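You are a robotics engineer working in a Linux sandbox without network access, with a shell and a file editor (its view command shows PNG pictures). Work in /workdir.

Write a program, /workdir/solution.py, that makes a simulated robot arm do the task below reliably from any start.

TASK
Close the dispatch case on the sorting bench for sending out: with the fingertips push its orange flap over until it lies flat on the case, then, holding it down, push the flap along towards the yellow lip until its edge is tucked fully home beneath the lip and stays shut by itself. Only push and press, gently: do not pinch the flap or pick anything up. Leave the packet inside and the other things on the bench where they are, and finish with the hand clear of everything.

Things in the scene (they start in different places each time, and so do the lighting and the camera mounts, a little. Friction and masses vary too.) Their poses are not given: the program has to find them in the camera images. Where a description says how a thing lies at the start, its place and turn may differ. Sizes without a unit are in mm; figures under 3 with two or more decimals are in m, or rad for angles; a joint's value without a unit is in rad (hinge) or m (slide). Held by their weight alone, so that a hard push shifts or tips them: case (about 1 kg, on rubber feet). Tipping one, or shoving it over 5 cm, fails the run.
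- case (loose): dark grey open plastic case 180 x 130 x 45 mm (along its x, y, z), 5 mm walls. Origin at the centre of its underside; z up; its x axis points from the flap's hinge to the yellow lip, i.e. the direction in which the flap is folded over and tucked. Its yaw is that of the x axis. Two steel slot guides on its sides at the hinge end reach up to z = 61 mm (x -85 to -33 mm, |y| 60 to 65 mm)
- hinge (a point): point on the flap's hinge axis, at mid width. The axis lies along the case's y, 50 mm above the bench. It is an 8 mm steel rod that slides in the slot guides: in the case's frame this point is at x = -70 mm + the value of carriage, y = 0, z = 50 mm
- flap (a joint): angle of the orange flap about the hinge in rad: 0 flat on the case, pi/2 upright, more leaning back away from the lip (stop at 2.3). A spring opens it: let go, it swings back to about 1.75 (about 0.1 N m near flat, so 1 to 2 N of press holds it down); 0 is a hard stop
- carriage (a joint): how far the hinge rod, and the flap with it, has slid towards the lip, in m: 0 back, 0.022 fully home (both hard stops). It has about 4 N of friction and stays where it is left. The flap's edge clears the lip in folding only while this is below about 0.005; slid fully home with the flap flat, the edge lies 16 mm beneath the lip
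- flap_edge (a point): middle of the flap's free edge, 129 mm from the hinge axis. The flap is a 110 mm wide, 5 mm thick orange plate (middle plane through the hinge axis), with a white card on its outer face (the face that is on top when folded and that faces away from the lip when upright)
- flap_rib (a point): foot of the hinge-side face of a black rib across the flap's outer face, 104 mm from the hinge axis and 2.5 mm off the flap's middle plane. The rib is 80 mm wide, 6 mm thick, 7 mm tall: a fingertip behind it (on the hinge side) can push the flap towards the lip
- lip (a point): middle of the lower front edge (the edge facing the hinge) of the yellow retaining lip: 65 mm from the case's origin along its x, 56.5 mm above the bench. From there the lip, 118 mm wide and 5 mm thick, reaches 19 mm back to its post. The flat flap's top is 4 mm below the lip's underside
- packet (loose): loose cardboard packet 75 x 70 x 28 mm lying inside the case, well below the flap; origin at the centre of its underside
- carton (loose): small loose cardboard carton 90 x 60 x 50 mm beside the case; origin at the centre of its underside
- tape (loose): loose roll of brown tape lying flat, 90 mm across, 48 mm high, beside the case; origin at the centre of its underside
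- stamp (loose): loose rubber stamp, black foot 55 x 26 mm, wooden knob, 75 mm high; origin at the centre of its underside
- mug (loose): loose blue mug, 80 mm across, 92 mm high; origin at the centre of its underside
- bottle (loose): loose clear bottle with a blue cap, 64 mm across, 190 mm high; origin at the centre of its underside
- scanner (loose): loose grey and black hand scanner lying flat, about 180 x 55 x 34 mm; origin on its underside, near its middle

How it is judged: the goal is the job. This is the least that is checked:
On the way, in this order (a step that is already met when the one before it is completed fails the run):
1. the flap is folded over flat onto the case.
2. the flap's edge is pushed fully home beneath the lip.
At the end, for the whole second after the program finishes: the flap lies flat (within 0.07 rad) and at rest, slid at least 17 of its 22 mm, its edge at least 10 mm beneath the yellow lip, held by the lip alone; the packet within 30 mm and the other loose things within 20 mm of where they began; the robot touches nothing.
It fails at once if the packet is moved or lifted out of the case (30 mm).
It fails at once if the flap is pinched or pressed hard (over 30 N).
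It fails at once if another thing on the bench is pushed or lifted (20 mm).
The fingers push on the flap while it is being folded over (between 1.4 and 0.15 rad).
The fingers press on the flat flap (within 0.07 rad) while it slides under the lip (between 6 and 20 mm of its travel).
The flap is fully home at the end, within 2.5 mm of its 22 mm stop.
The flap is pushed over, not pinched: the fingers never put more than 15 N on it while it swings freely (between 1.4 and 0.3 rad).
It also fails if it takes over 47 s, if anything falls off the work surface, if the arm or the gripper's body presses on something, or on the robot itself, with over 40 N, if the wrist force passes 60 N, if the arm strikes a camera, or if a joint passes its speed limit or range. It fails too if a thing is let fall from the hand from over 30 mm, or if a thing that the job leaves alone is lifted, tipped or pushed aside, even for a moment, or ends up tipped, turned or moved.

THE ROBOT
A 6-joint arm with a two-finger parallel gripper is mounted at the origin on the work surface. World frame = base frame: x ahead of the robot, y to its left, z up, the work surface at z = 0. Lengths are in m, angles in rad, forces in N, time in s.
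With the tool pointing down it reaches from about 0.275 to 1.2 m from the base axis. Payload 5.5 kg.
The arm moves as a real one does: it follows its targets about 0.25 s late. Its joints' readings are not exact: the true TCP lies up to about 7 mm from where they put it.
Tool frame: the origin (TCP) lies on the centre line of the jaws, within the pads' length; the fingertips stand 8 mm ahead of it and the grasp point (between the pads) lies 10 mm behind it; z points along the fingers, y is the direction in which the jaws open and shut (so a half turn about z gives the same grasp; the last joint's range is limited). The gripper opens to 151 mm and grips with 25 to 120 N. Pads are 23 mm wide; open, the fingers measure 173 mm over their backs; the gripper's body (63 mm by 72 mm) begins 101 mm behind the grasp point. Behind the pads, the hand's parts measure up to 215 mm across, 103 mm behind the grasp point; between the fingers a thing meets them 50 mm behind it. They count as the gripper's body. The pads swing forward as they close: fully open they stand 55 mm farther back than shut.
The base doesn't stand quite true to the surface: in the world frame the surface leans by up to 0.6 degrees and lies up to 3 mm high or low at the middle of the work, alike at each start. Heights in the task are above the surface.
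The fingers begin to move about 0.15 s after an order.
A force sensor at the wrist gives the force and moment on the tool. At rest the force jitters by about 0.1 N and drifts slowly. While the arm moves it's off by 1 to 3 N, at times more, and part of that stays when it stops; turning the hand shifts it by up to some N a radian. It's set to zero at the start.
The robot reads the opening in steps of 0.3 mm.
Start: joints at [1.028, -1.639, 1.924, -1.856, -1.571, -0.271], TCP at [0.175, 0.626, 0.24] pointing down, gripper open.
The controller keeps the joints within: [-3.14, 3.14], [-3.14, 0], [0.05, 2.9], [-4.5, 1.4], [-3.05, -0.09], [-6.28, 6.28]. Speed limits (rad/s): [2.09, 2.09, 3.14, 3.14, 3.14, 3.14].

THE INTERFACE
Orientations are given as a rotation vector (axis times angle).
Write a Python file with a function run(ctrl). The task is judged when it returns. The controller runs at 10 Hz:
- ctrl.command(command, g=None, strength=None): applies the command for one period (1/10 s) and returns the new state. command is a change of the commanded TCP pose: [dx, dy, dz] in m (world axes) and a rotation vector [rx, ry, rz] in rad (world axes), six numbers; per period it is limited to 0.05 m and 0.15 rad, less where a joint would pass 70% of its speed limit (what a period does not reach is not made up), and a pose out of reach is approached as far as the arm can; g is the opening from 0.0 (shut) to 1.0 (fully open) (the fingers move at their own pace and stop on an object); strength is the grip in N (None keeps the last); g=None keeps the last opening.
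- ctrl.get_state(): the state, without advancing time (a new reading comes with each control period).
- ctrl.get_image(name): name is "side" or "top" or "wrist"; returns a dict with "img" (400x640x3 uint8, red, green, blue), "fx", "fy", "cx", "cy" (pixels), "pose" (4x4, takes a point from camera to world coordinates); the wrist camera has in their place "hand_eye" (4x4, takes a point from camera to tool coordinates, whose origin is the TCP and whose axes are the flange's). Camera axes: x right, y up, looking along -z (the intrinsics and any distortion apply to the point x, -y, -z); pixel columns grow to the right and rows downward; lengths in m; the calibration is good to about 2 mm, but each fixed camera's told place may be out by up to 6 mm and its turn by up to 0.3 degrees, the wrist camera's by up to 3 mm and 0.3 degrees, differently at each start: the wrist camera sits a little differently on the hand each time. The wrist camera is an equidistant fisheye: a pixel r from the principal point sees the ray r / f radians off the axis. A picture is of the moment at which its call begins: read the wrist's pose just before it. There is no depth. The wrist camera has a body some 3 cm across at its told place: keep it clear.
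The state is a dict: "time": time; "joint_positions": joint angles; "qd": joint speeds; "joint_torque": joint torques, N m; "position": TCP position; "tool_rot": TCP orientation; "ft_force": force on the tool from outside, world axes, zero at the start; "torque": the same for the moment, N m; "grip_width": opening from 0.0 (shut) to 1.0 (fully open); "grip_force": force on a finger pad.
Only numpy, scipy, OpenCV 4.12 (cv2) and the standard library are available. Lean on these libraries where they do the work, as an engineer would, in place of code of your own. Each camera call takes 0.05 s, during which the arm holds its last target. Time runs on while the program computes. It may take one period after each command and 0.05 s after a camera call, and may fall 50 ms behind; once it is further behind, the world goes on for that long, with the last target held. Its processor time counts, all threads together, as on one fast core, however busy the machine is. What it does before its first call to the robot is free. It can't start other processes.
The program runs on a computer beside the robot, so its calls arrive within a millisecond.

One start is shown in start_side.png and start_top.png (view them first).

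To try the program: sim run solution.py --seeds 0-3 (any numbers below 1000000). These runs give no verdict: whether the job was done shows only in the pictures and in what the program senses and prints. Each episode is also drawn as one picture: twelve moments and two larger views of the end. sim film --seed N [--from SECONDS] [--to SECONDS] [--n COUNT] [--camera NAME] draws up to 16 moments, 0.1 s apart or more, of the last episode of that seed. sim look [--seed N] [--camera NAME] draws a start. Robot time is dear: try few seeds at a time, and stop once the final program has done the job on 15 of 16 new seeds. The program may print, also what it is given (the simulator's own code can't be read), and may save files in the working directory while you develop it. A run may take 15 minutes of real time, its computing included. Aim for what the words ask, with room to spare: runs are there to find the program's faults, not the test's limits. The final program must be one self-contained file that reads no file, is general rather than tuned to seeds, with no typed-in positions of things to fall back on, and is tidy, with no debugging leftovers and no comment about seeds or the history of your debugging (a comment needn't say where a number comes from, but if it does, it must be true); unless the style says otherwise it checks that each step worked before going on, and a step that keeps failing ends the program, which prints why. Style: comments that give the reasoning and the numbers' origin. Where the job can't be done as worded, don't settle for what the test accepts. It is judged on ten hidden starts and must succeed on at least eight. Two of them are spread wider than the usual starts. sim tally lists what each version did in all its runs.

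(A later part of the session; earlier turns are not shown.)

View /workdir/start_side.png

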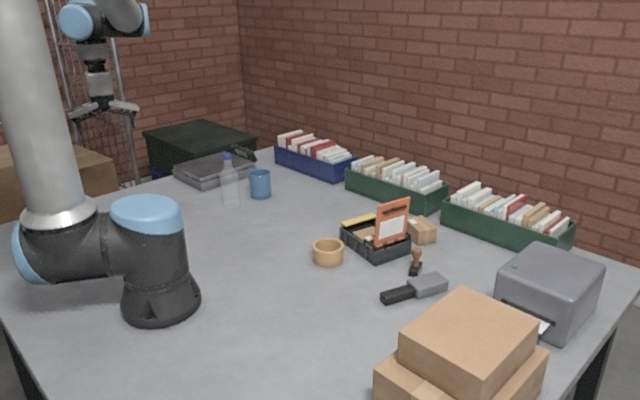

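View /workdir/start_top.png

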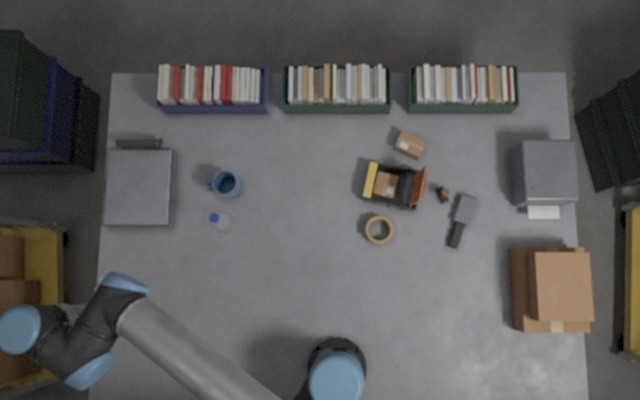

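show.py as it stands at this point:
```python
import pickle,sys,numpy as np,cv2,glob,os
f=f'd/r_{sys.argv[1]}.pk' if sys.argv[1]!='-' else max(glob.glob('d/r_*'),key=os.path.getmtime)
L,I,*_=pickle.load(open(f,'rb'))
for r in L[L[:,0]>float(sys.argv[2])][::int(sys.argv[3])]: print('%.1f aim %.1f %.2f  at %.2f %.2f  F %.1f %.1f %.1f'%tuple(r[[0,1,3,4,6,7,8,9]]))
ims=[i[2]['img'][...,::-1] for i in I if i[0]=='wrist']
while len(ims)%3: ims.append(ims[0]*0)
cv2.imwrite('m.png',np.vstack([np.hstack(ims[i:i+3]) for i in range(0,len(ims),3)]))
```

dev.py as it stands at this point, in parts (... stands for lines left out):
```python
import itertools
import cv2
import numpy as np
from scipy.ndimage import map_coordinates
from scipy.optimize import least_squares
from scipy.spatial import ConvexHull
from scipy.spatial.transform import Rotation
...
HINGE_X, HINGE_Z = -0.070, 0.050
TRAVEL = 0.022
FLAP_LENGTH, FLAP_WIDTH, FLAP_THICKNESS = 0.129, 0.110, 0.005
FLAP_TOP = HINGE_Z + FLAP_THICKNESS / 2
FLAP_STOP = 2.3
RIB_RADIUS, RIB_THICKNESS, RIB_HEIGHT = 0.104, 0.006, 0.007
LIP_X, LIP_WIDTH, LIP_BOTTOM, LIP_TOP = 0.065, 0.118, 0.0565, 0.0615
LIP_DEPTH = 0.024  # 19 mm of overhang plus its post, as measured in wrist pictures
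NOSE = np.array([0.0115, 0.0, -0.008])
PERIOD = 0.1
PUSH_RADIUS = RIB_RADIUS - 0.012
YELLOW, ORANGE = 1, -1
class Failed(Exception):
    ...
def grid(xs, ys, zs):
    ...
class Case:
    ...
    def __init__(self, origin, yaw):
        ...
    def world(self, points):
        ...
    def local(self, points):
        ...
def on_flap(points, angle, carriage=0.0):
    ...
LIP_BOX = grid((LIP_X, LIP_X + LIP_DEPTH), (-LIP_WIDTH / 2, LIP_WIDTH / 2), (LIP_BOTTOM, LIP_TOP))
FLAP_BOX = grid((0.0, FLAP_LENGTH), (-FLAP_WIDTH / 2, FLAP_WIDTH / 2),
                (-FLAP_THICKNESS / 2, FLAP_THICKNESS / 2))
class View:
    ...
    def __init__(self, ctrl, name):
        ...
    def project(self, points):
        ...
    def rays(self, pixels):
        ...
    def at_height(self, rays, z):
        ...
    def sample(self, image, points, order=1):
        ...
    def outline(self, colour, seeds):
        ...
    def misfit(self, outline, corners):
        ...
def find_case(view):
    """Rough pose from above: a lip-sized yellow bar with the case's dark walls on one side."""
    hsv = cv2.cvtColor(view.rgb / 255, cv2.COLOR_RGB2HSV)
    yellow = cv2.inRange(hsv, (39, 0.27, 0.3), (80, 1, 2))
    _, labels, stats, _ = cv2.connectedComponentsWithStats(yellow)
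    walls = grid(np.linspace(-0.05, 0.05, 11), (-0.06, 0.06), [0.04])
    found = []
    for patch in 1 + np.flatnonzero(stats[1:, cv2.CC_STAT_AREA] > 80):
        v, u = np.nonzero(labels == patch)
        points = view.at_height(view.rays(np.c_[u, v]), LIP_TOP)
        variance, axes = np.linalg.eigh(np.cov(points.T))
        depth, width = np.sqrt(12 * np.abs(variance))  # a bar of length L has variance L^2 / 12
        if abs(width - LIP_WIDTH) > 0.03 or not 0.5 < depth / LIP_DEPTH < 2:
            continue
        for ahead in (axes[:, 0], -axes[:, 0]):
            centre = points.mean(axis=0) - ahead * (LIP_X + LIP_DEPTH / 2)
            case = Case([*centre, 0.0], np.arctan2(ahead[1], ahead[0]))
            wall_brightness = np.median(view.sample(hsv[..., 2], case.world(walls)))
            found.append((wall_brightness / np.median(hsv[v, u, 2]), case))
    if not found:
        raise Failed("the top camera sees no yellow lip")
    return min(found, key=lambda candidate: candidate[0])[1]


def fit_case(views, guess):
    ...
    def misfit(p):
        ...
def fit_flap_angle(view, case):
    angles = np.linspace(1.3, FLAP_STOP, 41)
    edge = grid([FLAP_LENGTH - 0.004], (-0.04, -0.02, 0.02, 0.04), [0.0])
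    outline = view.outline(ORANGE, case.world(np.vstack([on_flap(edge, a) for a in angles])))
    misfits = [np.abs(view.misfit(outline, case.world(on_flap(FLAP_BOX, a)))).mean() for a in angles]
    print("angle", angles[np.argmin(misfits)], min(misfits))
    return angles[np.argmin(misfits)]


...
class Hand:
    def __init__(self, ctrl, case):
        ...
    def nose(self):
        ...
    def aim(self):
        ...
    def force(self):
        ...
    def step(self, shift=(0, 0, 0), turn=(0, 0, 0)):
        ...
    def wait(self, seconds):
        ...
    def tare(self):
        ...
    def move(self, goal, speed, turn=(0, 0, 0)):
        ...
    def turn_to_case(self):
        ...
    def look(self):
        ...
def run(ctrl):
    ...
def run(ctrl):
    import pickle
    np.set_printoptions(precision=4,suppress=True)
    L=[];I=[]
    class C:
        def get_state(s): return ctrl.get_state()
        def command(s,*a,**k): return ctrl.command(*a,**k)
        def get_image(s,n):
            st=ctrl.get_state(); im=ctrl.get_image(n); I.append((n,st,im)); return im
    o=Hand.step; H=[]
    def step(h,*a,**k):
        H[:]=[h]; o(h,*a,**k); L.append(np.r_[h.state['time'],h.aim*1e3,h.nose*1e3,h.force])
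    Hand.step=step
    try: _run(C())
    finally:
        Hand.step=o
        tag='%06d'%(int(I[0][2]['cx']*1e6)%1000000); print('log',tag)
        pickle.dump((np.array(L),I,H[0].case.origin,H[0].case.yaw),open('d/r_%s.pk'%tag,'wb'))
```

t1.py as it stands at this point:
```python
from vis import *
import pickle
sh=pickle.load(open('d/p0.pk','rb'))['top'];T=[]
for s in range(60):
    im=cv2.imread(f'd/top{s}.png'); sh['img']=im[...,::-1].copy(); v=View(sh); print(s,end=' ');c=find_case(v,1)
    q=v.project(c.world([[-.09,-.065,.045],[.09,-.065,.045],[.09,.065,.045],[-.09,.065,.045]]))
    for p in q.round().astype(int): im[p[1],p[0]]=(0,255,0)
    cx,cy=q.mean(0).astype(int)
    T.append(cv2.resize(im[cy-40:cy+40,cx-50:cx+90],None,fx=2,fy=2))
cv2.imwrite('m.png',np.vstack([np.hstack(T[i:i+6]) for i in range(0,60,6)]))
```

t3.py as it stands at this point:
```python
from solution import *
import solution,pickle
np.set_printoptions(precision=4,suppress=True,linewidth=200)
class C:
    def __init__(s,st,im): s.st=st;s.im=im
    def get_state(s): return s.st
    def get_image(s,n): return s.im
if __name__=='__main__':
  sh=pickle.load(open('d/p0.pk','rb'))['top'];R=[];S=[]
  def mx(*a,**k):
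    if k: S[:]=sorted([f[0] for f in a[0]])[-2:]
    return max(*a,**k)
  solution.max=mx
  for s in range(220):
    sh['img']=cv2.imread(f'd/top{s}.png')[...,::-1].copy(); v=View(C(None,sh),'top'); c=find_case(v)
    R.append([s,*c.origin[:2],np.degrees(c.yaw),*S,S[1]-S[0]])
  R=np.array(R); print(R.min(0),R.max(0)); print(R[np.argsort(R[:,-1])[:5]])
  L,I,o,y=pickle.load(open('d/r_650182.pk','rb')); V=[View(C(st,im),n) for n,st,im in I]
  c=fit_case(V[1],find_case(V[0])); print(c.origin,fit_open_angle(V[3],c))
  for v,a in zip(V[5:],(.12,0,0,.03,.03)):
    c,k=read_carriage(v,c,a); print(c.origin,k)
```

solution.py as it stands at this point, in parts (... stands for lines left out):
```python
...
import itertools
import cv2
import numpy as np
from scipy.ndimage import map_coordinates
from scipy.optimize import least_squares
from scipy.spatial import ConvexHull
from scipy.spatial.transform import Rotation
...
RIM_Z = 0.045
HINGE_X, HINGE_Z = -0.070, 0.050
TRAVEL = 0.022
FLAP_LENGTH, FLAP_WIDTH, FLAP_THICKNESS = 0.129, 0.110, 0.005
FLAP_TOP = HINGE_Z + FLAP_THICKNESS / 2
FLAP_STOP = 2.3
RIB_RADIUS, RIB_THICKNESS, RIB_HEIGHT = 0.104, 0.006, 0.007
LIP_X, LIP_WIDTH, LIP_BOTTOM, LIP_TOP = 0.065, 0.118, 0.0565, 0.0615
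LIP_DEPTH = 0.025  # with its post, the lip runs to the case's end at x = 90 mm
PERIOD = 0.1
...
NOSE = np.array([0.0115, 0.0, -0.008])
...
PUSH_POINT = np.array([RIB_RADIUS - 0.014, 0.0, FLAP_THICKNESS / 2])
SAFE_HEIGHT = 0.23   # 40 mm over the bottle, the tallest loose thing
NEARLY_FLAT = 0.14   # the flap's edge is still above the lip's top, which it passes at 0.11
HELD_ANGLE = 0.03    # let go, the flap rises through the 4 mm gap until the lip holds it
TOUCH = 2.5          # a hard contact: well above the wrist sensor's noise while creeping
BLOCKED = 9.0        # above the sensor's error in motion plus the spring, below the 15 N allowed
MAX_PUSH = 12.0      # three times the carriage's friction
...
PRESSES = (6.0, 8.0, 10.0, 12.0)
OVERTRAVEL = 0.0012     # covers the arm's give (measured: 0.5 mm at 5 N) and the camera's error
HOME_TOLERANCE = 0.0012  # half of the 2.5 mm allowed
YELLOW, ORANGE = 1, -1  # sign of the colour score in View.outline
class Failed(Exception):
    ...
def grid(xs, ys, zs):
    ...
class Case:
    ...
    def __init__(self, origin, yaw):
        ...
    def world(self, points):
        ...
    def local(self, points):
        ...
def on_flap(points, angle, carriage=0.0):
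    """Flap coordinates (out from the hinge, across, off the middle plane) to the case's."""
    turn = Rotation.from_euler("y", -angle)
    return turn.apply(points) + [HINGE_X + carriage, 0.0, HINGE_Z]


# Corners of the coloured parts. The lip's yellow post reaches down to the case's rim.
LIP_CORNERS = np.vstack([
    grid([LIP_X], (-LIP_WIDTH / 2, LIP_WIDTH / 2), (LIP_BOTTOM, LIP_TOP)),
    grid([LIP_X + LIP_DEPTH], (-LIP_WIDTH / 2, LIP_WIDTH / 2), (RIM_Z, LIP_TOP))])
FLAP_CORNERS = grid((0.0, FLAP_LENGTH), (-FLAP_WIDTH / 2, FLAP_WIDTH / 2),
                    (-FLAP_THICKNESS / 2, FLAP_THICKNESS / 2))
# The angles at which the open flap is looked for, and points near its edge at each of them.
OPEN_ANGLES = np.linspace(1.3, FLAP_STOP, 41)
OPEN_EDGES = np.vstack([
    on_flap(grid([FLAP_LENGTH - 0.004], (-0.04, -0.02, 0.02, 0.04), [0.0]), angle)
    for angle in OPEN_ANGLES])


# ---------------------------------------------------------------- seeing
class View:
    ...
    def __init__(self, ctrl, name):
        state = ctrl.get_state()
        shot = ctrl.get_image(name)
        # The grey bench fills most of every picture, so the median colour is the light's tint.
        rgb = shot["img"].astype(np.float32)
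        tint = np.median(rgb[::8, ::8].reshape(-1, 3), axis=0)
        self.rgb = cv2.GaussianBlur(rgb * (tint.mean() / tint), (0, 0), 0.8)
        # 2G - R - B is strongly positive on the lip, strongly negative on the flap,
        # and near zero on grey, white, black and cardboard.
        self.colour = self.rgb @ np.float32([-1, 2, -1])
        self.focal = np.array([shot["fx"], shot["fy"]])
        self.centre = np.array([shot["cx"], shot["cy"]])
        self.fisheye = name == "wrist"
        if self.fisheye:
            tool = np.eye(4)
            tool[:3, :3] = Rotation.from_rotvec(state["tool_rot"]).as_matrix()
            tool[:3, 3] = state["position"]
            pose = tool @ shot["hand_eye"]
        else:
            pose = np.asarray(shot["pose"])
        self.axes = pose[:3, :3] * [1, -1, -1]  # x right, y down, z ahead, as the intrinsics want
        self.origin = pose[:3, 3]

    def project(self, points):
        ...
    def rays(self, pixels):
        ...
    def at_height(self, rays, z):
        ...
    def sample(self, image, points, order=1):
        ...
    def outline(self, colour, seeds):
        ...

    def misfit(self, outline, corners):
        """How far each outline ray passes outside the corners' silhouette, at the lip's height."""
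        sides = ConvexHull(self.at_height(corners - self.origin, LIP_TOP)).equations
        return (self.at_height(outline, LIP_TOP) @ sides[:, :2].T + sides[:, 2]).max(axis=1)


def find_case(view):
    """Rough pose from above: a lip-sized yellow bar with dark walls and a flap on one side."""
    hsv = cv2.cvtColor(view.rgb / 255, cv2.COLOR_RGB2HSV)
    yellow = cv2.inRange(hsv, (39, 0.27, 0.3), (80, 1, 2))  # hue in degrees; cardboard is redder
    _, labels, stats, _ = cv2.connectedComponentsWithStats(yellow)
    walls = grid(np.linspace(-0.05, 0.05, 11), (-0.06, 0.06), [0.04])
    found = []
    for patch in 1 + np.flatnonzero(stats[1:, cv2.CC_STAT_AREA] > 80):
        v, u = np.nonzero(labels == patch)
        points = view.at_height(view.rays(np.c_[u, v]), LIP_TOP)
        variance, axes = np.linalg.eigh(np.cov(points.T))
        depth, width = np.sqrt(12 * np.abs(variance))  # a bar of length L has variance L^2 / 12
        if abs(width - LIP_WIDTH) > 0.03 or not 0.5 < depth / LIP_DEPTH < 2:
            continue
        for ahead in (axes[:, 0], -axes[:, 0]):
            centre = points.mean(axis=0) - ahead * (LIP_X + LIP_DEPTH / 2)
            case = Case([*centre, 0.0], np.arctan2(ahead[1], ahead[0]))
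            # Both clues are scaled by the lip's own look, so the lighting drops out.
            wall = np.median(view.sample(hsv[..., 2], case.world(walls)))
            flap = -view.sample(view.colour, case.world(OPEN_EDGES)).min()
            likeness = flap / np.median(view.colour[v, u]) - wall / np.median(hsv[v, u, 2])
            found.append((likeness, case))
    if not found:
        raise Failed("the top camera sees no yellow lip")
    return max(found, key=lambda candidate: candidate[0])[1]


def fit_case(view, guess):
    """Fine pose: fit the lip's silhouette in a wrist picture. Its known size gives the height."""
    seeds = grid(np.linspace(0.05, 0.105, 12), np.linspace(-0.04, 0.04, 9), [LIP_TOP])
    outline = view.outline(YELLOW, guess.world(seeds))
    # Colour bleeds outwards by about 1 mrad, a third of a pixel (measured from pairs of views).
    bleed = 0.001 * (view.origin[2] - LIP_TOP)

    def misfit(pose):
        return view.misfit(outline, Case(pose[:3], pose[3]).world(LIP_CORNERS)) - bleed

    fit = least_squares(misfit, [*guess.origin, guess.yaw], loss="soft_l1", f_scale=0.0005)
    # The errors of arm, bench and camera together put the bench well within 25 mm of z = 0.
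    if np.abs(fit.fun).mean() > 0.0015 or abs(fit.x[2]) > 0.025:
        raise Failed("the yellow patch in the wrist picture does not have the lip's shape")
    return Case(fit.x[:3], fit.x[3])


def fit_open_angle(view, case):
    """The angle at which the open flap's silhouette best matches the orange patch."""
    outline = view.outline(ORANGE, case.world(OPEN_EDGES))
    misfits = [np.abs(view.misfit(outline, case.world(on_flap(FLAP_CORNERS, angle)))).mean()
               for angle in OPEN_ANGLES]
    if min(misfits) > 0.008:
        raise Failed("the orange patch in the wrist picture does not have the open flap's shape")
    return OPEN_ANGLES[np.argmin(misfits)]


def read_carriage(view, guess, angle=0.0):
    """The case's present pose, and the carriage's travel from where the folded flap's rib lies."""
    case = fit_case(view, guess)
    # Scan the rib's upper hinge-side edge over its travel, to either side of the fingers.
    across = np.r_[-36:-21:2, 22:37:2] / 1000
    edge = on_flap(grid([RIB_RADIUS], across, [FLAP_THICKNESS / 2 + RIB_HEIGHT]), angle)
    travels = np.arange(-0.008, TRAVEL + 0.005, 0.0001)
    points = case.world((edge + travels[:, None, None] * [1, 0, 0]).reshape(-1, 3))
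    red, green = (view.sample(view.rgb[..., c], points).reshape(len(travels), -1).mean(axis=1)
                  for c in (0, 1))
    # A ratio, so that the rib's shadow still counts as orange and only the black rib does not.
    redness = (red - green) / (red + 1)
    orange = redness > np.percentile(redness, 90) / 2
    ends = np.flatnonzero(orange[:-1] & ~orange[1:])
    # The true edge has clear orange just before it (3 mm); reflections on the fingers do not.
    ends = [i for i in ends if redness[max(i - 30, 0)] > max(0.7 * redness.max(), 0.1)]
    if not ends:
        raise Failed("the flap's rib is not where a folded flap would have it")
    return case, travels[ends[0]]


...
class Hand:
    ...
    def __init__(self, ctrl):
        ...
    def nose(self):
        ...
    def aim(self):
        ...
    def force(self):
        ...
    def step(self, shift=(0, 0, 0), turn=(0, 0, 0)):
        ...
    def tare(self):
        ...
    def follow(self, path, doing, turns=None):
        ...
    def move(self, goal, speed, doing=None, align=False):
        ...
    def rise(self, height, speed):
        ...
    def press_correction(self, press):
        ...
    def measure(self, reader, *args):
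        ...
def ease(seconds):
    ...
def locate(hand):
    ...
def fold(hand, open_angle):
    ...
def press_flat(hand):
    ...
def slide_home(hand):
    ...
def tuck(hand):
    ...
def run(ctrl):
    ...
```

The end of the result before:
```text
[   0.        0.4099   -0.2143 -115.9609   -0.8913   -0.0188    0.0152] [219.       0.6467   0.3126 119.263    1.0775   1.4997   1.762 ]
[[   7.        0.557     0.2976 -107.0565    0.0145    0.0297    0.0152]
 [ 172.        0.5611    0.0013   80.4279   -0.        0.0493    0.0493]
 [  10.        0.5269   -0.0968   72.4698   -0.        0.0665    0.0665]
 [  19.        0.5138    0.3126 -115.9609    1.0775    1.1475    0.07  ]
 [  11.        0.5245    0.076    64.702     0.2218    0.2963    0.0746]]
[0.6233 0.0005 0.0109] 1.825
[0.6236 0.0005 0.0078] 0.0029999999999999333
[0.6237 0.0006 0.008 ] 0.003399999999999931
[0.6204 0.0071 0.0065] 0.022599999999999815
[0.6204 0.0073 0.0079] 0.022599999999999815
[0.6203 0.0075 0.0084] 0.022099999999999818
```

```bash
cd /workdir; python3 - <<'E'
s=open('solution.py').read()
a=s.index("            # Both clues"); b=s.index("    if not found:")
s=s[:a]+'''            # The true case is much darker than the bench all round it; a yellow bin on the
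            # floor, a book or the wrong side of the lip shows no such contrast.
            wall, bench = (np.median(view.sample(hsv[..., 2], case.world(p)))
                           for p in (walls, around))
            found.append((bench - wall, case))
'''+s[b:]
s=s.replace("    found = []\n","    around = grid(np.linspace(-0.09, 0.11, 11), (-0.09, 0.09), [0.0])\n    found = []\n").replace("with dark walls and a flap on one side","with the case's dark walls on one side")
a=s.index("# The angles at which the open flap"); b=s.index("\n\n# -----")
s=s[:a]+s[b:]
s=s.replace('''    outline = view.outline(ORANGE, case.world(OPEN_EDGES))
''','''    angles = np.linspace(1.3, FLAP_STOP, 41)
    edge = grid([FLAP_LENGTH - 0.004], (-0.04, -0.02, 0.02, 0.04), [0.0])
    outline = view.outline(ORANGE, case.world(np.vstack([on_flap(edge, a) for a in angles])))
''').replace("OPEN_ANGLES","angles")
open('solution.py','w').write(s)
E
python3 t3.py
```

```text
[ 0.     -0.1123 -0.2143 13.0965 -0.0321  0.0558  0.0151] [219.       0.6467   0.9362 119.263    0.2275   0.3422   0.35  ]
[[171.       0.5046   0.0442  78.125    0.1205   0.1356   0.0151]
 [  5.       0.6458   0.0568  79.2711   0.2275   0.2467   0.0192]
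 [ 56.      -0.1123   0.9138  13.0965   0.1977   0.2325   0.0347]
 [168.       0.5626  -0.1636 107.3277  -0.0017   0.0558   0.0575]
 [172.       0.5611   0.0013  80.4279   0.1061   0.1671   0.061 ]]
[0.6233 0.0005 0.0109] 1.825
[0.6236 0.0005 0.0078] 0.0029999999999999333
[0.6237 0.0006 0.008 ] 0.003399999999999931
[0.6204 0.0071 0.0065] 0.022599999999999815
[0.6204 0.0073 0.0079] 0.022599999999999815
[0.6203 0.0075 0.0084] 0.022099999999999818
```

```bash
cd /workdir; cat > t5.py <<'E'
from t3 import *
np.set_printoptions(precision=3)
sh=pickle.load(open('d/p0.pk','rb'))['top'];R=[]
for s in range(220):
    sh['img']=cv2.imread(f'd/top{s}.png')[...,::-1].copy(); view=View(C(None,sh),'top')
    hsv = cv2.cvtColor(view.rgb / 255, cv2.COLOR_RGB2HSV)
    _, labels, stats, _ = cv2.connectedComponentsWithStats(cv2.inRange(hsv, (39, 0.22, 0.3), (80, 1, 2)))
    walls = grid(np.linspace(-0.05, 0.05, 11), (-0.06, 0.06), [0.04])
    for patch in 1 + np.flatnonzero(stats[1:, 4] > 80):
        v, u = np.nonzero(labels == patch)
        p = view.at_height(view.rays(np.c_[u, v]), LIP_TOP)
        var, axes = np.linalg.eigh(np.cov(p.T)); d,w=np.sqrt(12*var)
        if abs(w - LIP_WIDTH) > 0.03 or not 0.5 < d / LIP_DEPTH < 2: continue
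        k=[]
        for a in (axes[:, 0], -axes[:, 0]):
            c = Case([*(p.mean(0)-a*.0775), 0.0], np.arctan2(a[1], a[0])); k.append(np.mean(view.sample(hsv[..., 2], c.world(walls)))/np.median(hsv[v,u,2]))
        R.append([s,*p.mean(0),w,d,*np.median(hsv[v,u],0),np.median(view.colour[v,u]),*sorted(k),abs(k[0]-k[1])])
R=np.array(R); t=(R[:,1]>.35)&(R[:,1]<.72)&(abs(R[:,2])<.4)
print(t.sum(),len(set(R[t,0])));print(R[t].min(0),R[t].max(0),sep='\n');print(R[~t])
E
python3 t5.py; python3 -c "
import cv2,numpy as np
I=[cv2.imread(f'd/top{s}.png') for s in (56,168,171,5)]
cv2.imwrite('m.png',np.vstack([np.hstack(I[:2]),np.hstack(I[2:])]))"
```

View /workdir/m.png

```text
220 220
[ 0.     0.396 -0.135  0.104  0.025 39.633  0.308  0.511 18.909  0.232  0.599  0.228]
[219.      0.666   0.28    0.129   0.04   59.13    0.429   0.721  52.966   0.526   0.914   0.599]
[[  0.     -0.029   0.961   0.092   0.027  51.085   0.422   0.379  26.716   0.33    0.425   0.095]
 [  5.     -0.032   0.949   0.101   0.023  44.785   0.449   0.34   18.714   0.282   1.383   1.102]
 [ 10.     -0.072   0.907   0.125   0.025  57.399   0.426   0.426  40.624   0.032   1.004   0.971]
 [ 11.     -0.017   0.928   0.122   0.021  51.952   0.397   0.355  25.839   0.373   0.94    0.567]
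 [ 26.     -0.025   0.955   0.091   0.024  56.476   0.374   0.394  30.377   0.351   0.482   0.131]
 [ 51.      0.966  -0.535   0.126   0.03   39.979   0.264   0.504  11.519   0.681   0.932   0.251]
 [ 51.      0.944   0.024   0.127   0.019  40.635   0.244   0.531  12.142   0.908   0.921   0.013]
 [ 51.     -0.06    0.942   0.111   0.026  45.446   0.432   0.4    20.447   0.117   1.161   1.044]
 [ 54.     -0.072   0.94    0.106   0.022  45.195   0.406   0.394  19.139   0.064   0.862   0.798]
 [ 56.     -0.038   0.932   0.119   0.028  43.955   0.392   0.415  17.111   0.252   1.082   0.83 ]
 [ 62.     -0.045   0.956   0.101   0.027  42.315   0.449   0.368  16.581   0.178   0.376   0.198]
 [ 66.     -0.076   0.921   0.101   0.024  51.135   0.441   0.415  30.971   0.034   0.959   0.925]
 [ 81.     -0.031   0.963   0.091   0.022  44.251   0.458   0.372  19.428   0.295   0.299   0.005]
 [ 83.     -0.072   0.953   0.097   0.022  41.215   0.439   0.362  14.296   0.074   0.431   0.358]
 [ 86.     -0.047   0.927   0.103   0.022  45.762   0.304   0.361  14.012   0.192   1.399   1.207]
 [ 90.     -0.038   0.95    0.095   0.02   50.525   0.32    0.345  18.323   0.265   0.672   0.406]
 [ 97.     -0.074   0.952   0.09    0.024  48.241   0.371   0.367  19.875   0.049   0.545   0.496]
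 [103.     -0.046   0.954   0.104   0.03   49.374   0.431   0.447  28.356   0.159   0.375   0.216]
 [107.     -0.007   0.957   0.106   0.025  51.927   0.4     0.399  27.974   0.388   0.426   0.038]
 [113.     -0.026   0.937   0.122   0.025  43.597   0.39    0.378  15.804   0.331   0.93    0.599]
 [116.     -0.071   0.947   0.097   0.021  44.707   0.388   0.34   15.214   0.086   0.717   0.631]
 [119.     -0.074   0.954   0.095   0.024  47.863   0.45    0.374  24.837   0.034   0.353   0.319]
 [128.     -0.052   0.957   0.096   0.019  43.799   0.468   0.333  17.985   0.174   0.317   0.143]
 [131.     -0.053   0.951   0.093   0.019  50.383   0.426   0.352  25.193   0.172   0.444   0.272]
 [135.     -0.05    0.941   0.09    0.023  52.6     0.455   0.349  28.947   0.204   1.429   1.225]
 [144.     -0.07    0.937   0.12    0.021  45.576   0.454   0.358  21.306   0.066   0.937   0.871]
 [145.     -0.071   0.944   0.109   0.027  54.037   0.41    0.416  32.876   0.065   0.812   0.746]
 [150.     -0.049   0.958   0.096   0.03   54.887   0.418   0.421  34.815   0.183   0.324   0.141]
 [153.     -0.009   0.96    0.102   0.021  49.715   0.43    0.34   23.724   0.398   0.475   0.078]
 [164.     -0.045   0.956   0.096   0.026  45.706   0.405   0.398  19.803   0.181   0.355   0.174]
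 [171.     -0.039   0.945   0.099   0.027  45.729   0.427   0.356  18.933   0.258   1.381   1.123]
 [172.     -0.038   0.938   0.126   0.019  48.679   0.45    0.324  22.743   0.243   1.012   0.768]
 [177.     -0.036   0.954   0.101   0.021  56.397   0.401   0.35   29.928   0.263   0.688   0.425]
 [180.     -0.048   0.911   0.146   0.025  43.595   0.434   0.438  20.546   0.162   0.844   0.682]
 [188.     -0.031   0.947   0.104   0.019  41.86    0.459   0.338  15.405   0.322   0.921   0.599]
 [190.     -0.045   0.955   0.092   0.022  52.123   0.416   0.349  25.278   0.171   0.404   0.234]
 [203.     -0.046   0.944   0.101   0.023  52.241   0.432   0.371  28.072   0.154   0.759   0.605]
 [206.     -0.03    0.952   0.101   0.022  50.303   0.375   0.366  22.469   0.345   0.659   0.314]]
```

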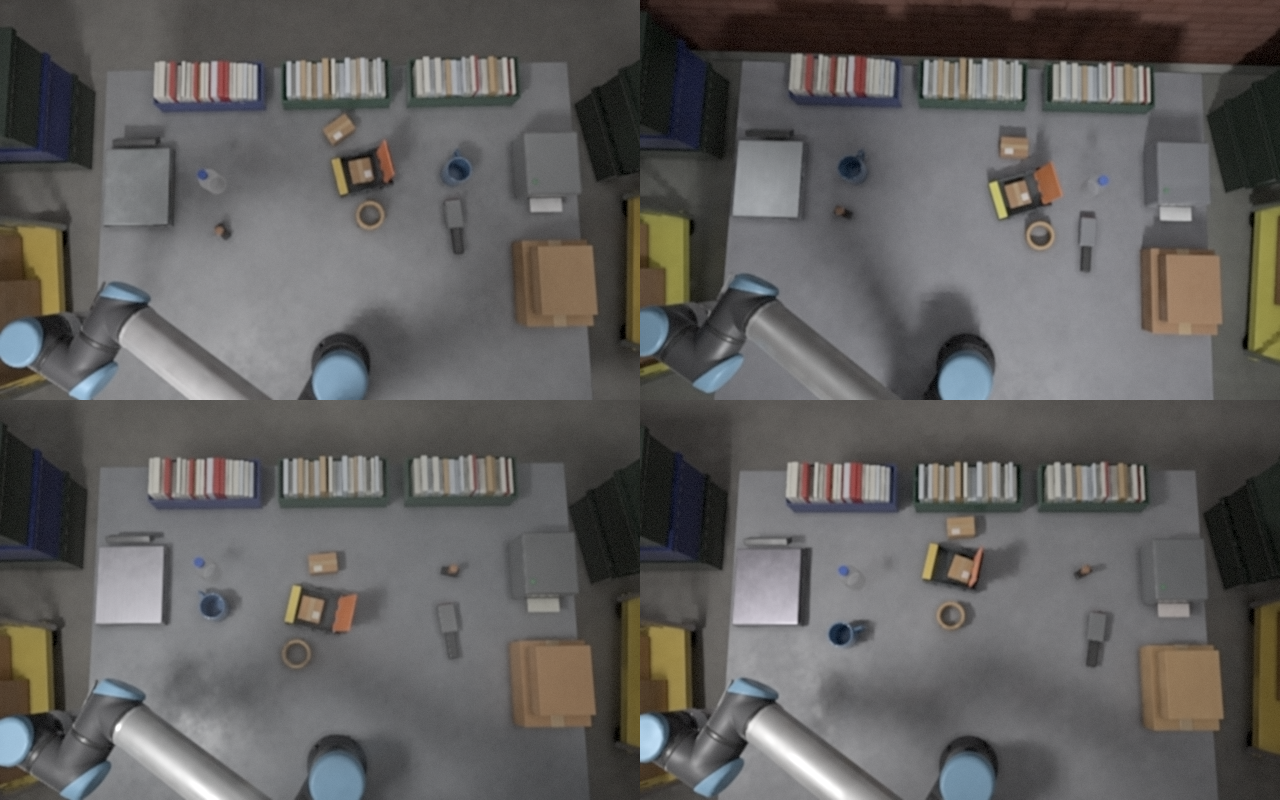

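```bash
cd /workdir; python3 - <<'E'
s=open('solution.py').read()
s=s.replace("# The grey bench fills most of every picture, so the median colour is the light's tint.","# Grey things fill most of the picture's middle, so its median is the light's tint.")
s=s.replace("        tint = np.median(rgb[::8, ::8].reshape(-1, 3), axis=0)\n","        middle = rgb[70::6, 110:530:6].reshape(-1, 3) + 1\n        tint = np.median(middle / middle.mean(axis=1, keepdims=True), axis=0)\n").replace("rgb * (tint.mean() / tint)","rgb / tint")
a=s.index("def find_case"); b=s.index("def fit_case")
s=s[:a]+'''def yellow_bars(view, hsv):
    """Centre, short axis and length of each yellow patch that is about the lip's size."""
    # The hue (degrees) that parts the lip from the redder cardboard varies with the light.
    for lowest_hue in (34, 38, 42, 46):
        yellow = cv2.inRange(hsv, (lowest_hue, 0.24, 0.3), (80, 1, 2))
        _, labels, stats, _ = cv2.connectedComponentsWithStats(yellow)
        for patch in 1 + np.flatnonzero(stats[1:, cv2.CC_STAT_AREA] > 80):
            v, u = np.nonzero(labels == patch)
            points = view.at_height(view.rays(np.c_[u, v]), LIP_TOP)
            variance, axes = np.linalg.eigh(np.cov(points.T))
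            depth, length = np.sqrt(12 * np.abs(variance))  # a bar's variance is length^2 / 12
            if abs(length - LIP_WIDTH) < 0.03 and 0.5 < depth / LIP_DEPTH < 1.7:
                yield points.mean(axis=0), axes[:, 0], length


def find_case(view):
    """Rough pose from above: a lip-sized yellow bar with the case's dark walls on one side."""
    hsv = cv2.cvtColor(view.rgb / 255, cv2.COLOR_RGB2HSV)
    walls = grid(np.linspace(-0.05, 0.05, 11), (-0.06, 0.06), [0.04])
    found = []
    for centre, axis, length in yellow_bars(view, hsv):
        # Search only the bench ahead of the robot: yellow bins stand on the floor to its sides.
        if centre[0] < 0.15 or abs(centre[1]) > 0.7:
            continue
        lip = view.sample(hsv[..., 2], np.array([[*centre, LIP_TOP]]))[0]
        for ahead in (axis, -axis):
            origin = centre - ahead * (LIP_X + LIP_DEPTH / 2)
            case = Case([*origin, 0.0], np.arctan2(ahead[1], ahead[0]))
            wall = view.sample(hsv[..., 2], case.world(walls)).mean()
            found.append((wall / lip + abs(length / LIP_WIDTH - 1), case))
    if not found:
        raise Failed("the top camera sees no yellow lip")
    return min(found, key=lambda candidate: candidate[0])[1]


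'''+s[b:]
open('solution.py','w').write(s)
t=open('t3.py').read()
t=t.replace("if k: S[:]=sorted([f[0] for f in a[0]])[-2:]","if k:\n      b=min(*a,**k); S[:]=[b[0],min(f[0] for f in a[0] if np.linalg.norm(f[1].origin-b[1].origin)>.03)]").replace("return max(","return min(").replace("solution.max","solution.min")
open('t3.py','w').write(t)
E
python3 t3.py
```

```text
[ 0.      0.4097 -0.2129 60.2032  0.2077  0.5432  0.2033] [219.       0.6473   0.207  119.173    0.5054   0.7924   0.5036]
[[206.       0.5501  -0.1017  83.3989   0.4391   0.6424   0.2033]
 [ 71.       0.4568   0.0428  98.2092   0.42     0.6326   0.2126]
 [212.       0.4834  -0.1027 107.9729   0.397    0.6135   0.2165]
 [ 35.       0.4579   0.0066 117.0505   0.4513   0.6681   0.2167]
 [135.       0.5753  -0.0246 117.9103   0.3648   0.5847   0.2198]]
[0.6233 0.0004 0.0095] 1.825
[0.6236 0.0005 0.0077] 0.0030999999999999327
[0.6237 0.0006 0.0078] 0.0035999999999999296
[0.6204 0.0072 0.0066] 0.022699999999999814
[0.6204 0.0073 0.0077] 0.022799999999999813
[0.6203 0.0075 0.008 ] 0.022199999999999817
```

```bash
cd /workdir; python3 - <<'E'
s=open('solution.py').read()
s=s.replace("    return case, travels[ends[0]]\n","    # Orange bleeds 0.5 mm into the rib (measured with the carriage on its stop).\n    return case, travels[ends[0]] - 0.0005\n")
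open('solution.py','w').write(s)
w=open('wrap.txt').read()
w=w.replace("    Hand.step=step\n","""    Hand.step=step
    om=Hand.measure
    def measure(h,rd,*a):
        r=om(h,rd,*a); c=r[0] if isinstance(r,tuple) else r
        print('%.1f'%h.state['time'],rd.__name__,(h.case.local(c.origin)*1e3).round(1) if isinstance(c,Case) else c,round(r[1]*1e3,1) if isinstance(r,tuple) else '','nose',(h.nose*1e3).round(1),'F',h.force.round(1)); return r
    Hand.measure=measure
""").replace("Hand.step=o\n","Hand.step=o; Hand.measure=om\n")
open('wrap.txt','w').write(w)
E
cat solution.py wrap.txt > dev.py; sim run dev.py --seeds 8,22,142
```

```text
seed 8: ran (26.65 s)
  peaks (forces smoothed over 0.04 s; joint_speed as a share of its limit): {'wrist_N': 10.61, 'joint_speed': 0.33}
  printed:
    3.1 fit_case [ 1.6 -3.2  9.7]  nose [ -9.8   0.1 230. ] F [ 0.1 -0.4 -0.1]
    4.8 fit_open_angle 1.65  nose [-129.8   -0.   230. ] F [ 0.5 -0.4 -0.1]
    11.8 read_carriage [ 0.3  0.2 -1.9] -0.3 nose [18.8 -0.2 65.2] F [ 0.9 -0.4  1.2]
    18.4 read_carriage [ 0.   0.2 -0.1] 1.6 nose [18.6 -0.6 51.5] F [1.7 3.1 8.5]
    22.1 read_carriage [-0.7  0.2 -2.1] 22.6 nose [39.6 -0.7 51.9] F [-5.5  3.2  6.3]
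    23.6 read_carriage [-0.1 -0.1 -0.4] 22.4 nose [40.7 -0.6 64.4] F [-1.   0.3 -1.5]
    Closed: the flap stays under the lip, seen at 22.4 of its 22 mm.
    log 650182
seed 22: ran (27.75 s)
  peaks (forces smoothed over 0.04 s; joint_speed as a share of its limit): {'wrist_N': 10.79, 'joint_speed': 0.43}
  printed:
    4.3 fit_case [-3.6 -6.1  5.9]  nose [ -9.8   0.  230. ] F [-0.  -0.2  0.5]
    6.1 fit_open_angle 1.9249999999999998  nose [-129.8    0.   230. ] F [-0.1  0.5  0. ]
    13.8 read_carriage [-0.4 -0.1 -0.7] 2.5 nose [18.7 -0.2 65.2] F [ 0.9 -0.6  1.3]
    19.7 read_carriage [-0.  -0.1 -0. ] 2.9 nose [19.1 -0.2 52.7] F [3.1 2.4 8.2]
    23.4 read_carriage [-0.4  0.1 -2.4] 22.1 nose [38.6 -0.1 52.8] F [-5.   3.1  6. ]
    24.7 read_carriage [-0.1 -0.  -0.4] 22.1 nose [39.9  0.1 64.5] F [-0.7  0.6 -1.6]
    Closed: the flap stays under the lip, seen at 22.1 of its 22 mm.
    log 650182
seed 142: ran (27.35 s)
  peaks (forces smoothed over 0.04 s; joint_speed as a share of its limit): {'wrist_N': 10.65, 'joint_speed': 0.45}
  printed:
    4.2 fit_case [-12.   -4.9   6.3]  nose [ -9.8   0.  230. ] F [ 0.2  0.1 -0.4]
    6.0 fit_open_angle 1.725  nose [-129.8    0.   230. ] F [-0.2  0.3  0. ]
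    13.1 read_carriage [ 0.1 -0.6 -0.3] 1.3 nose [18.8 -0.1 65.1] F [ 0.8 -0.5  1.7]
    19.0 read_carriage [-0.2 -0.1  0.8] 1.4 nose [18.5  0.4 52. ] F [3.  2.  8.2]
    22.9 read_carriage [-0.4  0.2 -2. ] 22.0 nose [39.5  0.5 51.3] F [-5.   2.7  6.2]
    24.3 read_carriage [-0.1 -0.1 -0.2] 21.9 nose [41.   0.5 64.5] F [-0.8  0.3 -1.8]
    Closed: the flap stays under the lip, seen at 21.9 of its 22 mm.
    log 650182
seed 8 drawn, picture: /workdir/pics/film_7_8.png
seed 22 drawn, picture: /workdir/pics/film_7_22.png
seed 142 drawn, picture: /workdir/pics/film_7_142.png
3 run
```

View /workdir/pics/film_7_142.png

```bash
cd /workdir; python3 show.py - 17.5 1 | head -70; sim film --seed 22 --from 7.5 --to 13.5 --n 12 --camera side
```

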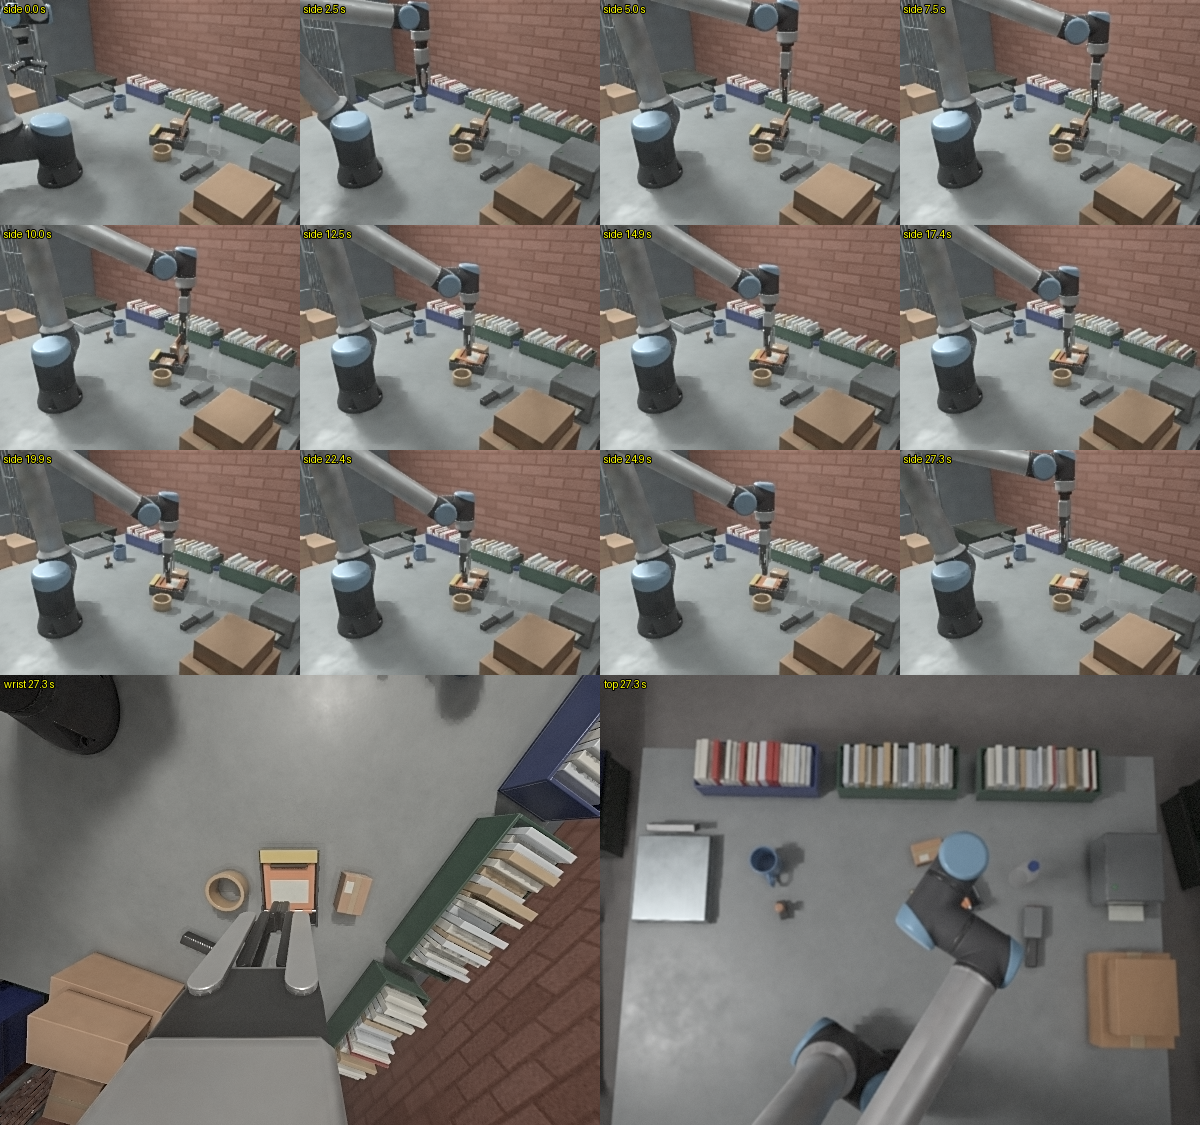

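```text
17.6 aim 19.1 55.51  at 19.19 56.30  F 0.6 0.4 -0.0
17.7 aim 19.1 55.21  at 19.22 55.99  F 0.4 0.2 -0.1
17.8 aim 19.1 54.91  at 19.23 55.68  F 0.4 0.3 0.3
17.9 aim 19.1 54.61  at 19.21 55.39  F 0.6 0.3 0.1
18.0 aim 19.1 54.31  at 19.23 55.10  F 0.8 0.5 -0.1
18.1 aim 19.1 54.01  at 19.23 54.78  F 0.7 0.6 -0.0
18.2 aim 19.1 53.71  at 19.22 54.48  F 0.8 0.6 -0.1
18.3 aim 19.1 53.41  at 19.24 54.18  F 0.9 0.2 -0.0
18.4 aim 19.1 53.11  at 19.21 53.89  F 0.7 0.1 -0.0
18.5 aim 19.1 52.81  at 19.23 53.58  F 0.8 -0.1 0.2
18.6 aim 19.1 52.51  at 19.24 53.29  F 0.9 -0.1 0.6
18.7 aim 19.1 52.21  at 19.23 53.04  F 1.7 0.6 3.2
18.8 aim 19.1 52.18  at 19.18 52.89  F 2.8 1.3 5.6
18.9 aim 19.1 52.17  at 19.16 52.76  F 3.0 1.8 7.0
19.0 aim 19.1 52.18  at 19.12 52.70  F 3.1 2.2 7.8
19.1 aim 19.1 52.21  at 19.12 52.66  F 3.0 2.3 8.0
19.2 aim 19.1 52.21  at 19.10 52.65  F 3.2 2.4 8.2
19.3 aim 19.1 52.21  at 19.10 52.65  F 3.1 2.4 8.1
19.4 aim 19.1 52.21  at 19.09 52.67  F 3.1 2.5 8.1
19.5 aim 19.1 52.21  at 19.09 52.64  F 3.0 2.4 8.2
19.6 aim 19.1 52.21  at 19.08 52.66  F 3.1 2.5 8.2
19.7 aim 19.1 52.21  at 19.07 52.67  F 3.1 2.4 8.2
19.9 aim 19.2 52.26  at 19.11 52.68  F 3.0 2.5 8.1
19.9 aim 19.4 52.28  at 19.11 52.70  F 2.8 2.4 8.0
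20.1 aim 19.6 52.31  at 19.14 52.70  F 2.0 2.4 7.3
20.1 aim 20.0 52.32  at 19.19 52.78  F 0.6 2.4 6.9
20.2 aim 20.5 52.33  at 19.24 52.83  F -1.4 2.5 6.0
20.4 aim 21.1 52.33  at 19.37 52.89  F -4.1 2.3 4.6
20.4 aim 21.8 52.32  at 19.65 52.95  F -4.8 2.5 4.0
20.6 aim 22.5 52.29  at 20.19 52.93  F -4.9 2.1 4.0
20.6 aim 23.3 52.27  at 20.80 52.92  F -5.1 1.8 4.2
20.8 aim 24.2 52.25  at 21.50 52.93  F -4.6 2.6 4.2
20.9 aim 25.2 52.23  at 22.26 52.92  F -5.2 2.4 4.0
20.9 aim 26.2 52.20  at 23.12 52.90  F -5.0 2.6 4.6
21.1 aim 27.2 52.19  at 24.01 52.90  F -5.3 2.7 4.3
21.1 aim 28.2 52.17  at 24.98 52.89  F -5.0 2.5 5.0
21.2 aim 29.3 52.16  at 25.97 52.89  F -5.1 2.7 5.2
21.4 aim 30.4 52.15  at 27.01 52.86  F -5.4 2.6 5.3
21.4 aim 31.4 52.14  at 28.05 52.86  F -5.2 2.9 5.7
21.6 aim 32.4 52.13  at 29.08 52.84  F -5.3 2.9 5.4
21.6 aim 33.4 52.13  at 30.13 52.82  F -5.1 3.0 5.6
21.8 aim 34.4 52.12  at 31.14 52.84  F -5.1 2.7 5.9
21.9 aim 35.3 52.12  at 32.13 52.87  F -5.3 2.9 5.7
21.9 aim 36.1 52.12  at 33.10 52.82  F -5.0 2.5 5.5
22.1 aim 36.8 52.11  at 33.99 52.82  F -5.1 2.7 5.8
22.1 aim 37.5 52.11  at 34.81 52.85  F -4.9 2.9 5.9
22.2 aim 38.1 52.11  at 35.60 52.84  F -5.0 3.1 5.5
22.4 aim 38.6 52.10  at 36.29 52.83  F -5.2 3.1 5.7
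22.4 aim 39.0 52.10  at 36.90 52.84  F -4.7 3.1 5.4
22.6 aim 39.2 52.09  at 37.42 52.83  F -5.1 3.0 6.0
22.6 aim 39.4 52.09  at 37.83 52.80  F -4.9 2.8 5.8
22.8 aim 39.5 52.09  at 38.13 52.84  F -5.0 2.9 5.9
22.9 aim 39.5 52.09  at 38.35 52.82  F -5.0 3.2 6.2
22.9 aim 39.5 52.09  at 38.48 52.83  F -5.0 3.1 6.1
23.1 aim 39.5 52.09  at 38.49 52.84  F -5.0 3.1 5.9
23.1 aim 39.5 52.09  at 38.53 52.82  F -5.0 3.1 6.1
23.2 aim 39.5 52.09  at 38.56 52.83  F -5.0 3.0 6.0
23.4 aim 39.5 52.09  at 38.57 52.81  F -5.0 3.1 6.0
23.5 aim 39.9 54.97  at 39.00 55.22  F -5.0 3.2 5.8
23.6 aim 39.9 56.36  at 39.03 55.37  F -4.9 2.6 4.3
23.7 aim 39.9 58.37  at 39.36 55.73  F -2.5 0.7 -0.2
23.8 aim 39.9 60.60  at 39.67 56.65  F -2.1 0.3 -1.1
23.9 aim 39.9 62.61  at 39.69 58.23  F -1.9 0.2 -0.3
24.0 aim 39.9 64.00  at 39.83 59.96  F -1.8 1.0 -1.2
24.1 aim 39.9 64.50  at 39.83 61.67  F -1.3 0.9 -1.4
24.2 aim 39.9 64.50  at 39.83 62.96  F -1.2 1.0 -1.4
24.3 aim 39.9 64.50  at 39.84 63.74  F -0.8 0.5 -1.7
24.4 aim 39.9 64.50  at 39.84 64.14  F -1.0 0.6 -1.6
24.5 aim 39.9 64.50  at 39.85 64.34  F -0.8 0.6 -1.6
24.6 aim 39.9 64.50  at 39.85 64.44  F -0.6 0.7 -1.5
picture: /workdir/pics/part_0_22.png
```

```bash
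cd /workdir; sed -i 's/^OVERTRAVEL = .*/OVERTRAVEL = 0.002       # covers the arm'"'"'s give (measured: 0.9 mm) and the camera'"'"'s error/' solution.py
cat > t6.py <<'E'
from t3 import *
sh=pickle.load(open('d/p0.pk','rb'))['top'];R=[]
A=np.linspace(1.4,2.4,41)
for s in range(220):
    sh['img']=cv2.imread(f'd/top{s}.png')[...,::-1].copy(); v=View(C(None,sh),'top'); c=find_case(v)
    p=np.array([-v.sample(v.colour,c.world(on_flap(grid([.129],(-.03,0,.03),[.0025]),a))).mean() for a in A])
    R.append([s,c.origin[0],v.sample(v.colour,c.world([[.0775,0,.06]]))[0],p.max(),A[p>p.max()/2].max()])
R=np.array(R)
k=[R[:,1].argmin(),R[:,2].argmin(),R[:,3].argmin(),np.where(R[:,3]>12,R[:,4],0).argmax()]
import sys; print(R[k],file=sys.stderr); print(','.join(map(str,sorted(set(k)))))
E
S=$(python3 t6.py); cat solution.py wrap.txt > dev.py; sim run dev.py --seeds $S
```

View /workdir/pics/part_0_22.png

```text
seed 60: ran (16.6 s)
  peaks (forces smoothed over 0.04 s; joint_speed as a share of its limit): {'wrist_N': 5.57, 'joint_speed': 0.39}
  printed:
    3.6 fit_case [ 3.4 -0.1  3.4]  nose [ -9.8   0.  230. ] F [ 0.3 -0.6 -0.1]
    5.3 fit_open_angle 1.7  nose [-129.7   -0.   230. ] F [ 0.5 -0.7 -0.1]
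    Stopped: the flap's rib is not where a folded flap would have it.
    log 650182
seed 65: ran (30.05 s)
  peaks (forces smoothed over 0.04 s; joint_speed as a share of its limit): {'wrist_N': 11.49, 'joint_speed': 0.42}
  printed:
    3.6 fit_case [-2.  -3.1  9.8]  nose [ -9.8   0.2 229.9] F [ 0.2 -0.1 -0. ]
    5.4 fit_open_angle 2.0  nose [-129.8   -0.   230. ] F [-0.1 -0.4  0.3]
    14.8 read_carriage [-0.3 -0.1 -5.4] -1.1 nose [18.8 -0.1 65.1] F [ 0.6 -0.2  1.3]
    21.8 read_carriage [-0.4  0.1  2. ] 3.0 nose [19.2 -0.4 53.9] F [1.2 4.2 9.5]
    25.6 read_carriage [-0.5  0.1 -2.1] 23.2 nose [39.9 -0.5 52.2] F [-6.7  2.9  6. ]
    27.0 read_carriage [-0.1  0.1  0.2] 23.2 nose [40.9 -0.1 64.4] F [-0.8  0.7 -1.5]
    Closed: the flap stays under the lip, seen at 23.2 of its 22 mm.
    log 650182
seed 100: ran (26.95 s)
  peaks (forces smoothed over 0.04 s; joint_speed as a share of its limit): {'wrist_N': 11.17, 'joint_speed': 0.37}
  printed:
    3.2 fit_case [ 9.1 -1.  10.1]  nose [ -9.9   0.2 230. ] F [0.6 0.3 0.3]
    4.9 fit_open_angle 1.6  nose [-129.7   -0.   230. ] F [0.1 0.2 0.4]
    11.8 read_carriage [ 0.4  0.2 -1.9] 0.9 nose [18.9 -0.2 65.2] F [ 1.3 -0.3  1. ]
    18.8 read_carriage [-0.1  0.  -0.2] 3.3 nose [18.6 -0.7 50.7] F [-1.8  3.   9.3]
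    22.4 read_carriage [-0.5  0.4 -2.6] 22.9 nose [39.  -0.5 51.1] F [-5.6  2.3  6.4]
    23.9 read_carriage [ 0.   0.1 -0.2] 22.8 nose [39.7 -0.7 64.5] F [-1.2  0.3 -1.4]
    Closed: the flap stays under the lip, seen at 22.8 of its 22 mm.
    log 650182
seed 143: ran (16.1 s)
  peaks (forces smoothed over 0.04 s; joint_speed as a share of its limit): {'wrist_N': 5.8, 'joint_speed': 0.4}
  printed:
    3.0 fit_case [-6.4 -0.9  5.2]  nose [ -9.8   0.1 230. ] F [-0.4 -0.  -0.2]
    4.8 fit_open_angle 1.7  nose [-129.8   -0.   230. ] F [ 0.3 -0.1  0. ]
    Stopped: the flap's rib is not where a folded flap would have it.
    log 650182
seed 60 drawn, picture: /workdir/pics/film_11_60.png
seed 65 drawn, picture: /workdir/pics/film_11_65.png
seed 100 drawn, picture: /workdir/pics/film_11_100.png
seed 143 drawn, picture: /workdir/pics/film_11_143.png
4 run
[[143.       0.4097  45.5269  22.7401   1.7   ]
 [ 60.       0.5404  25.7851  26.2352   1.725 ]
 [100.       0.5385  48.8797  14.1376   1.65  ]
 [ 65.       0.5255  57.9256  22.0923   2.025 ]]
```

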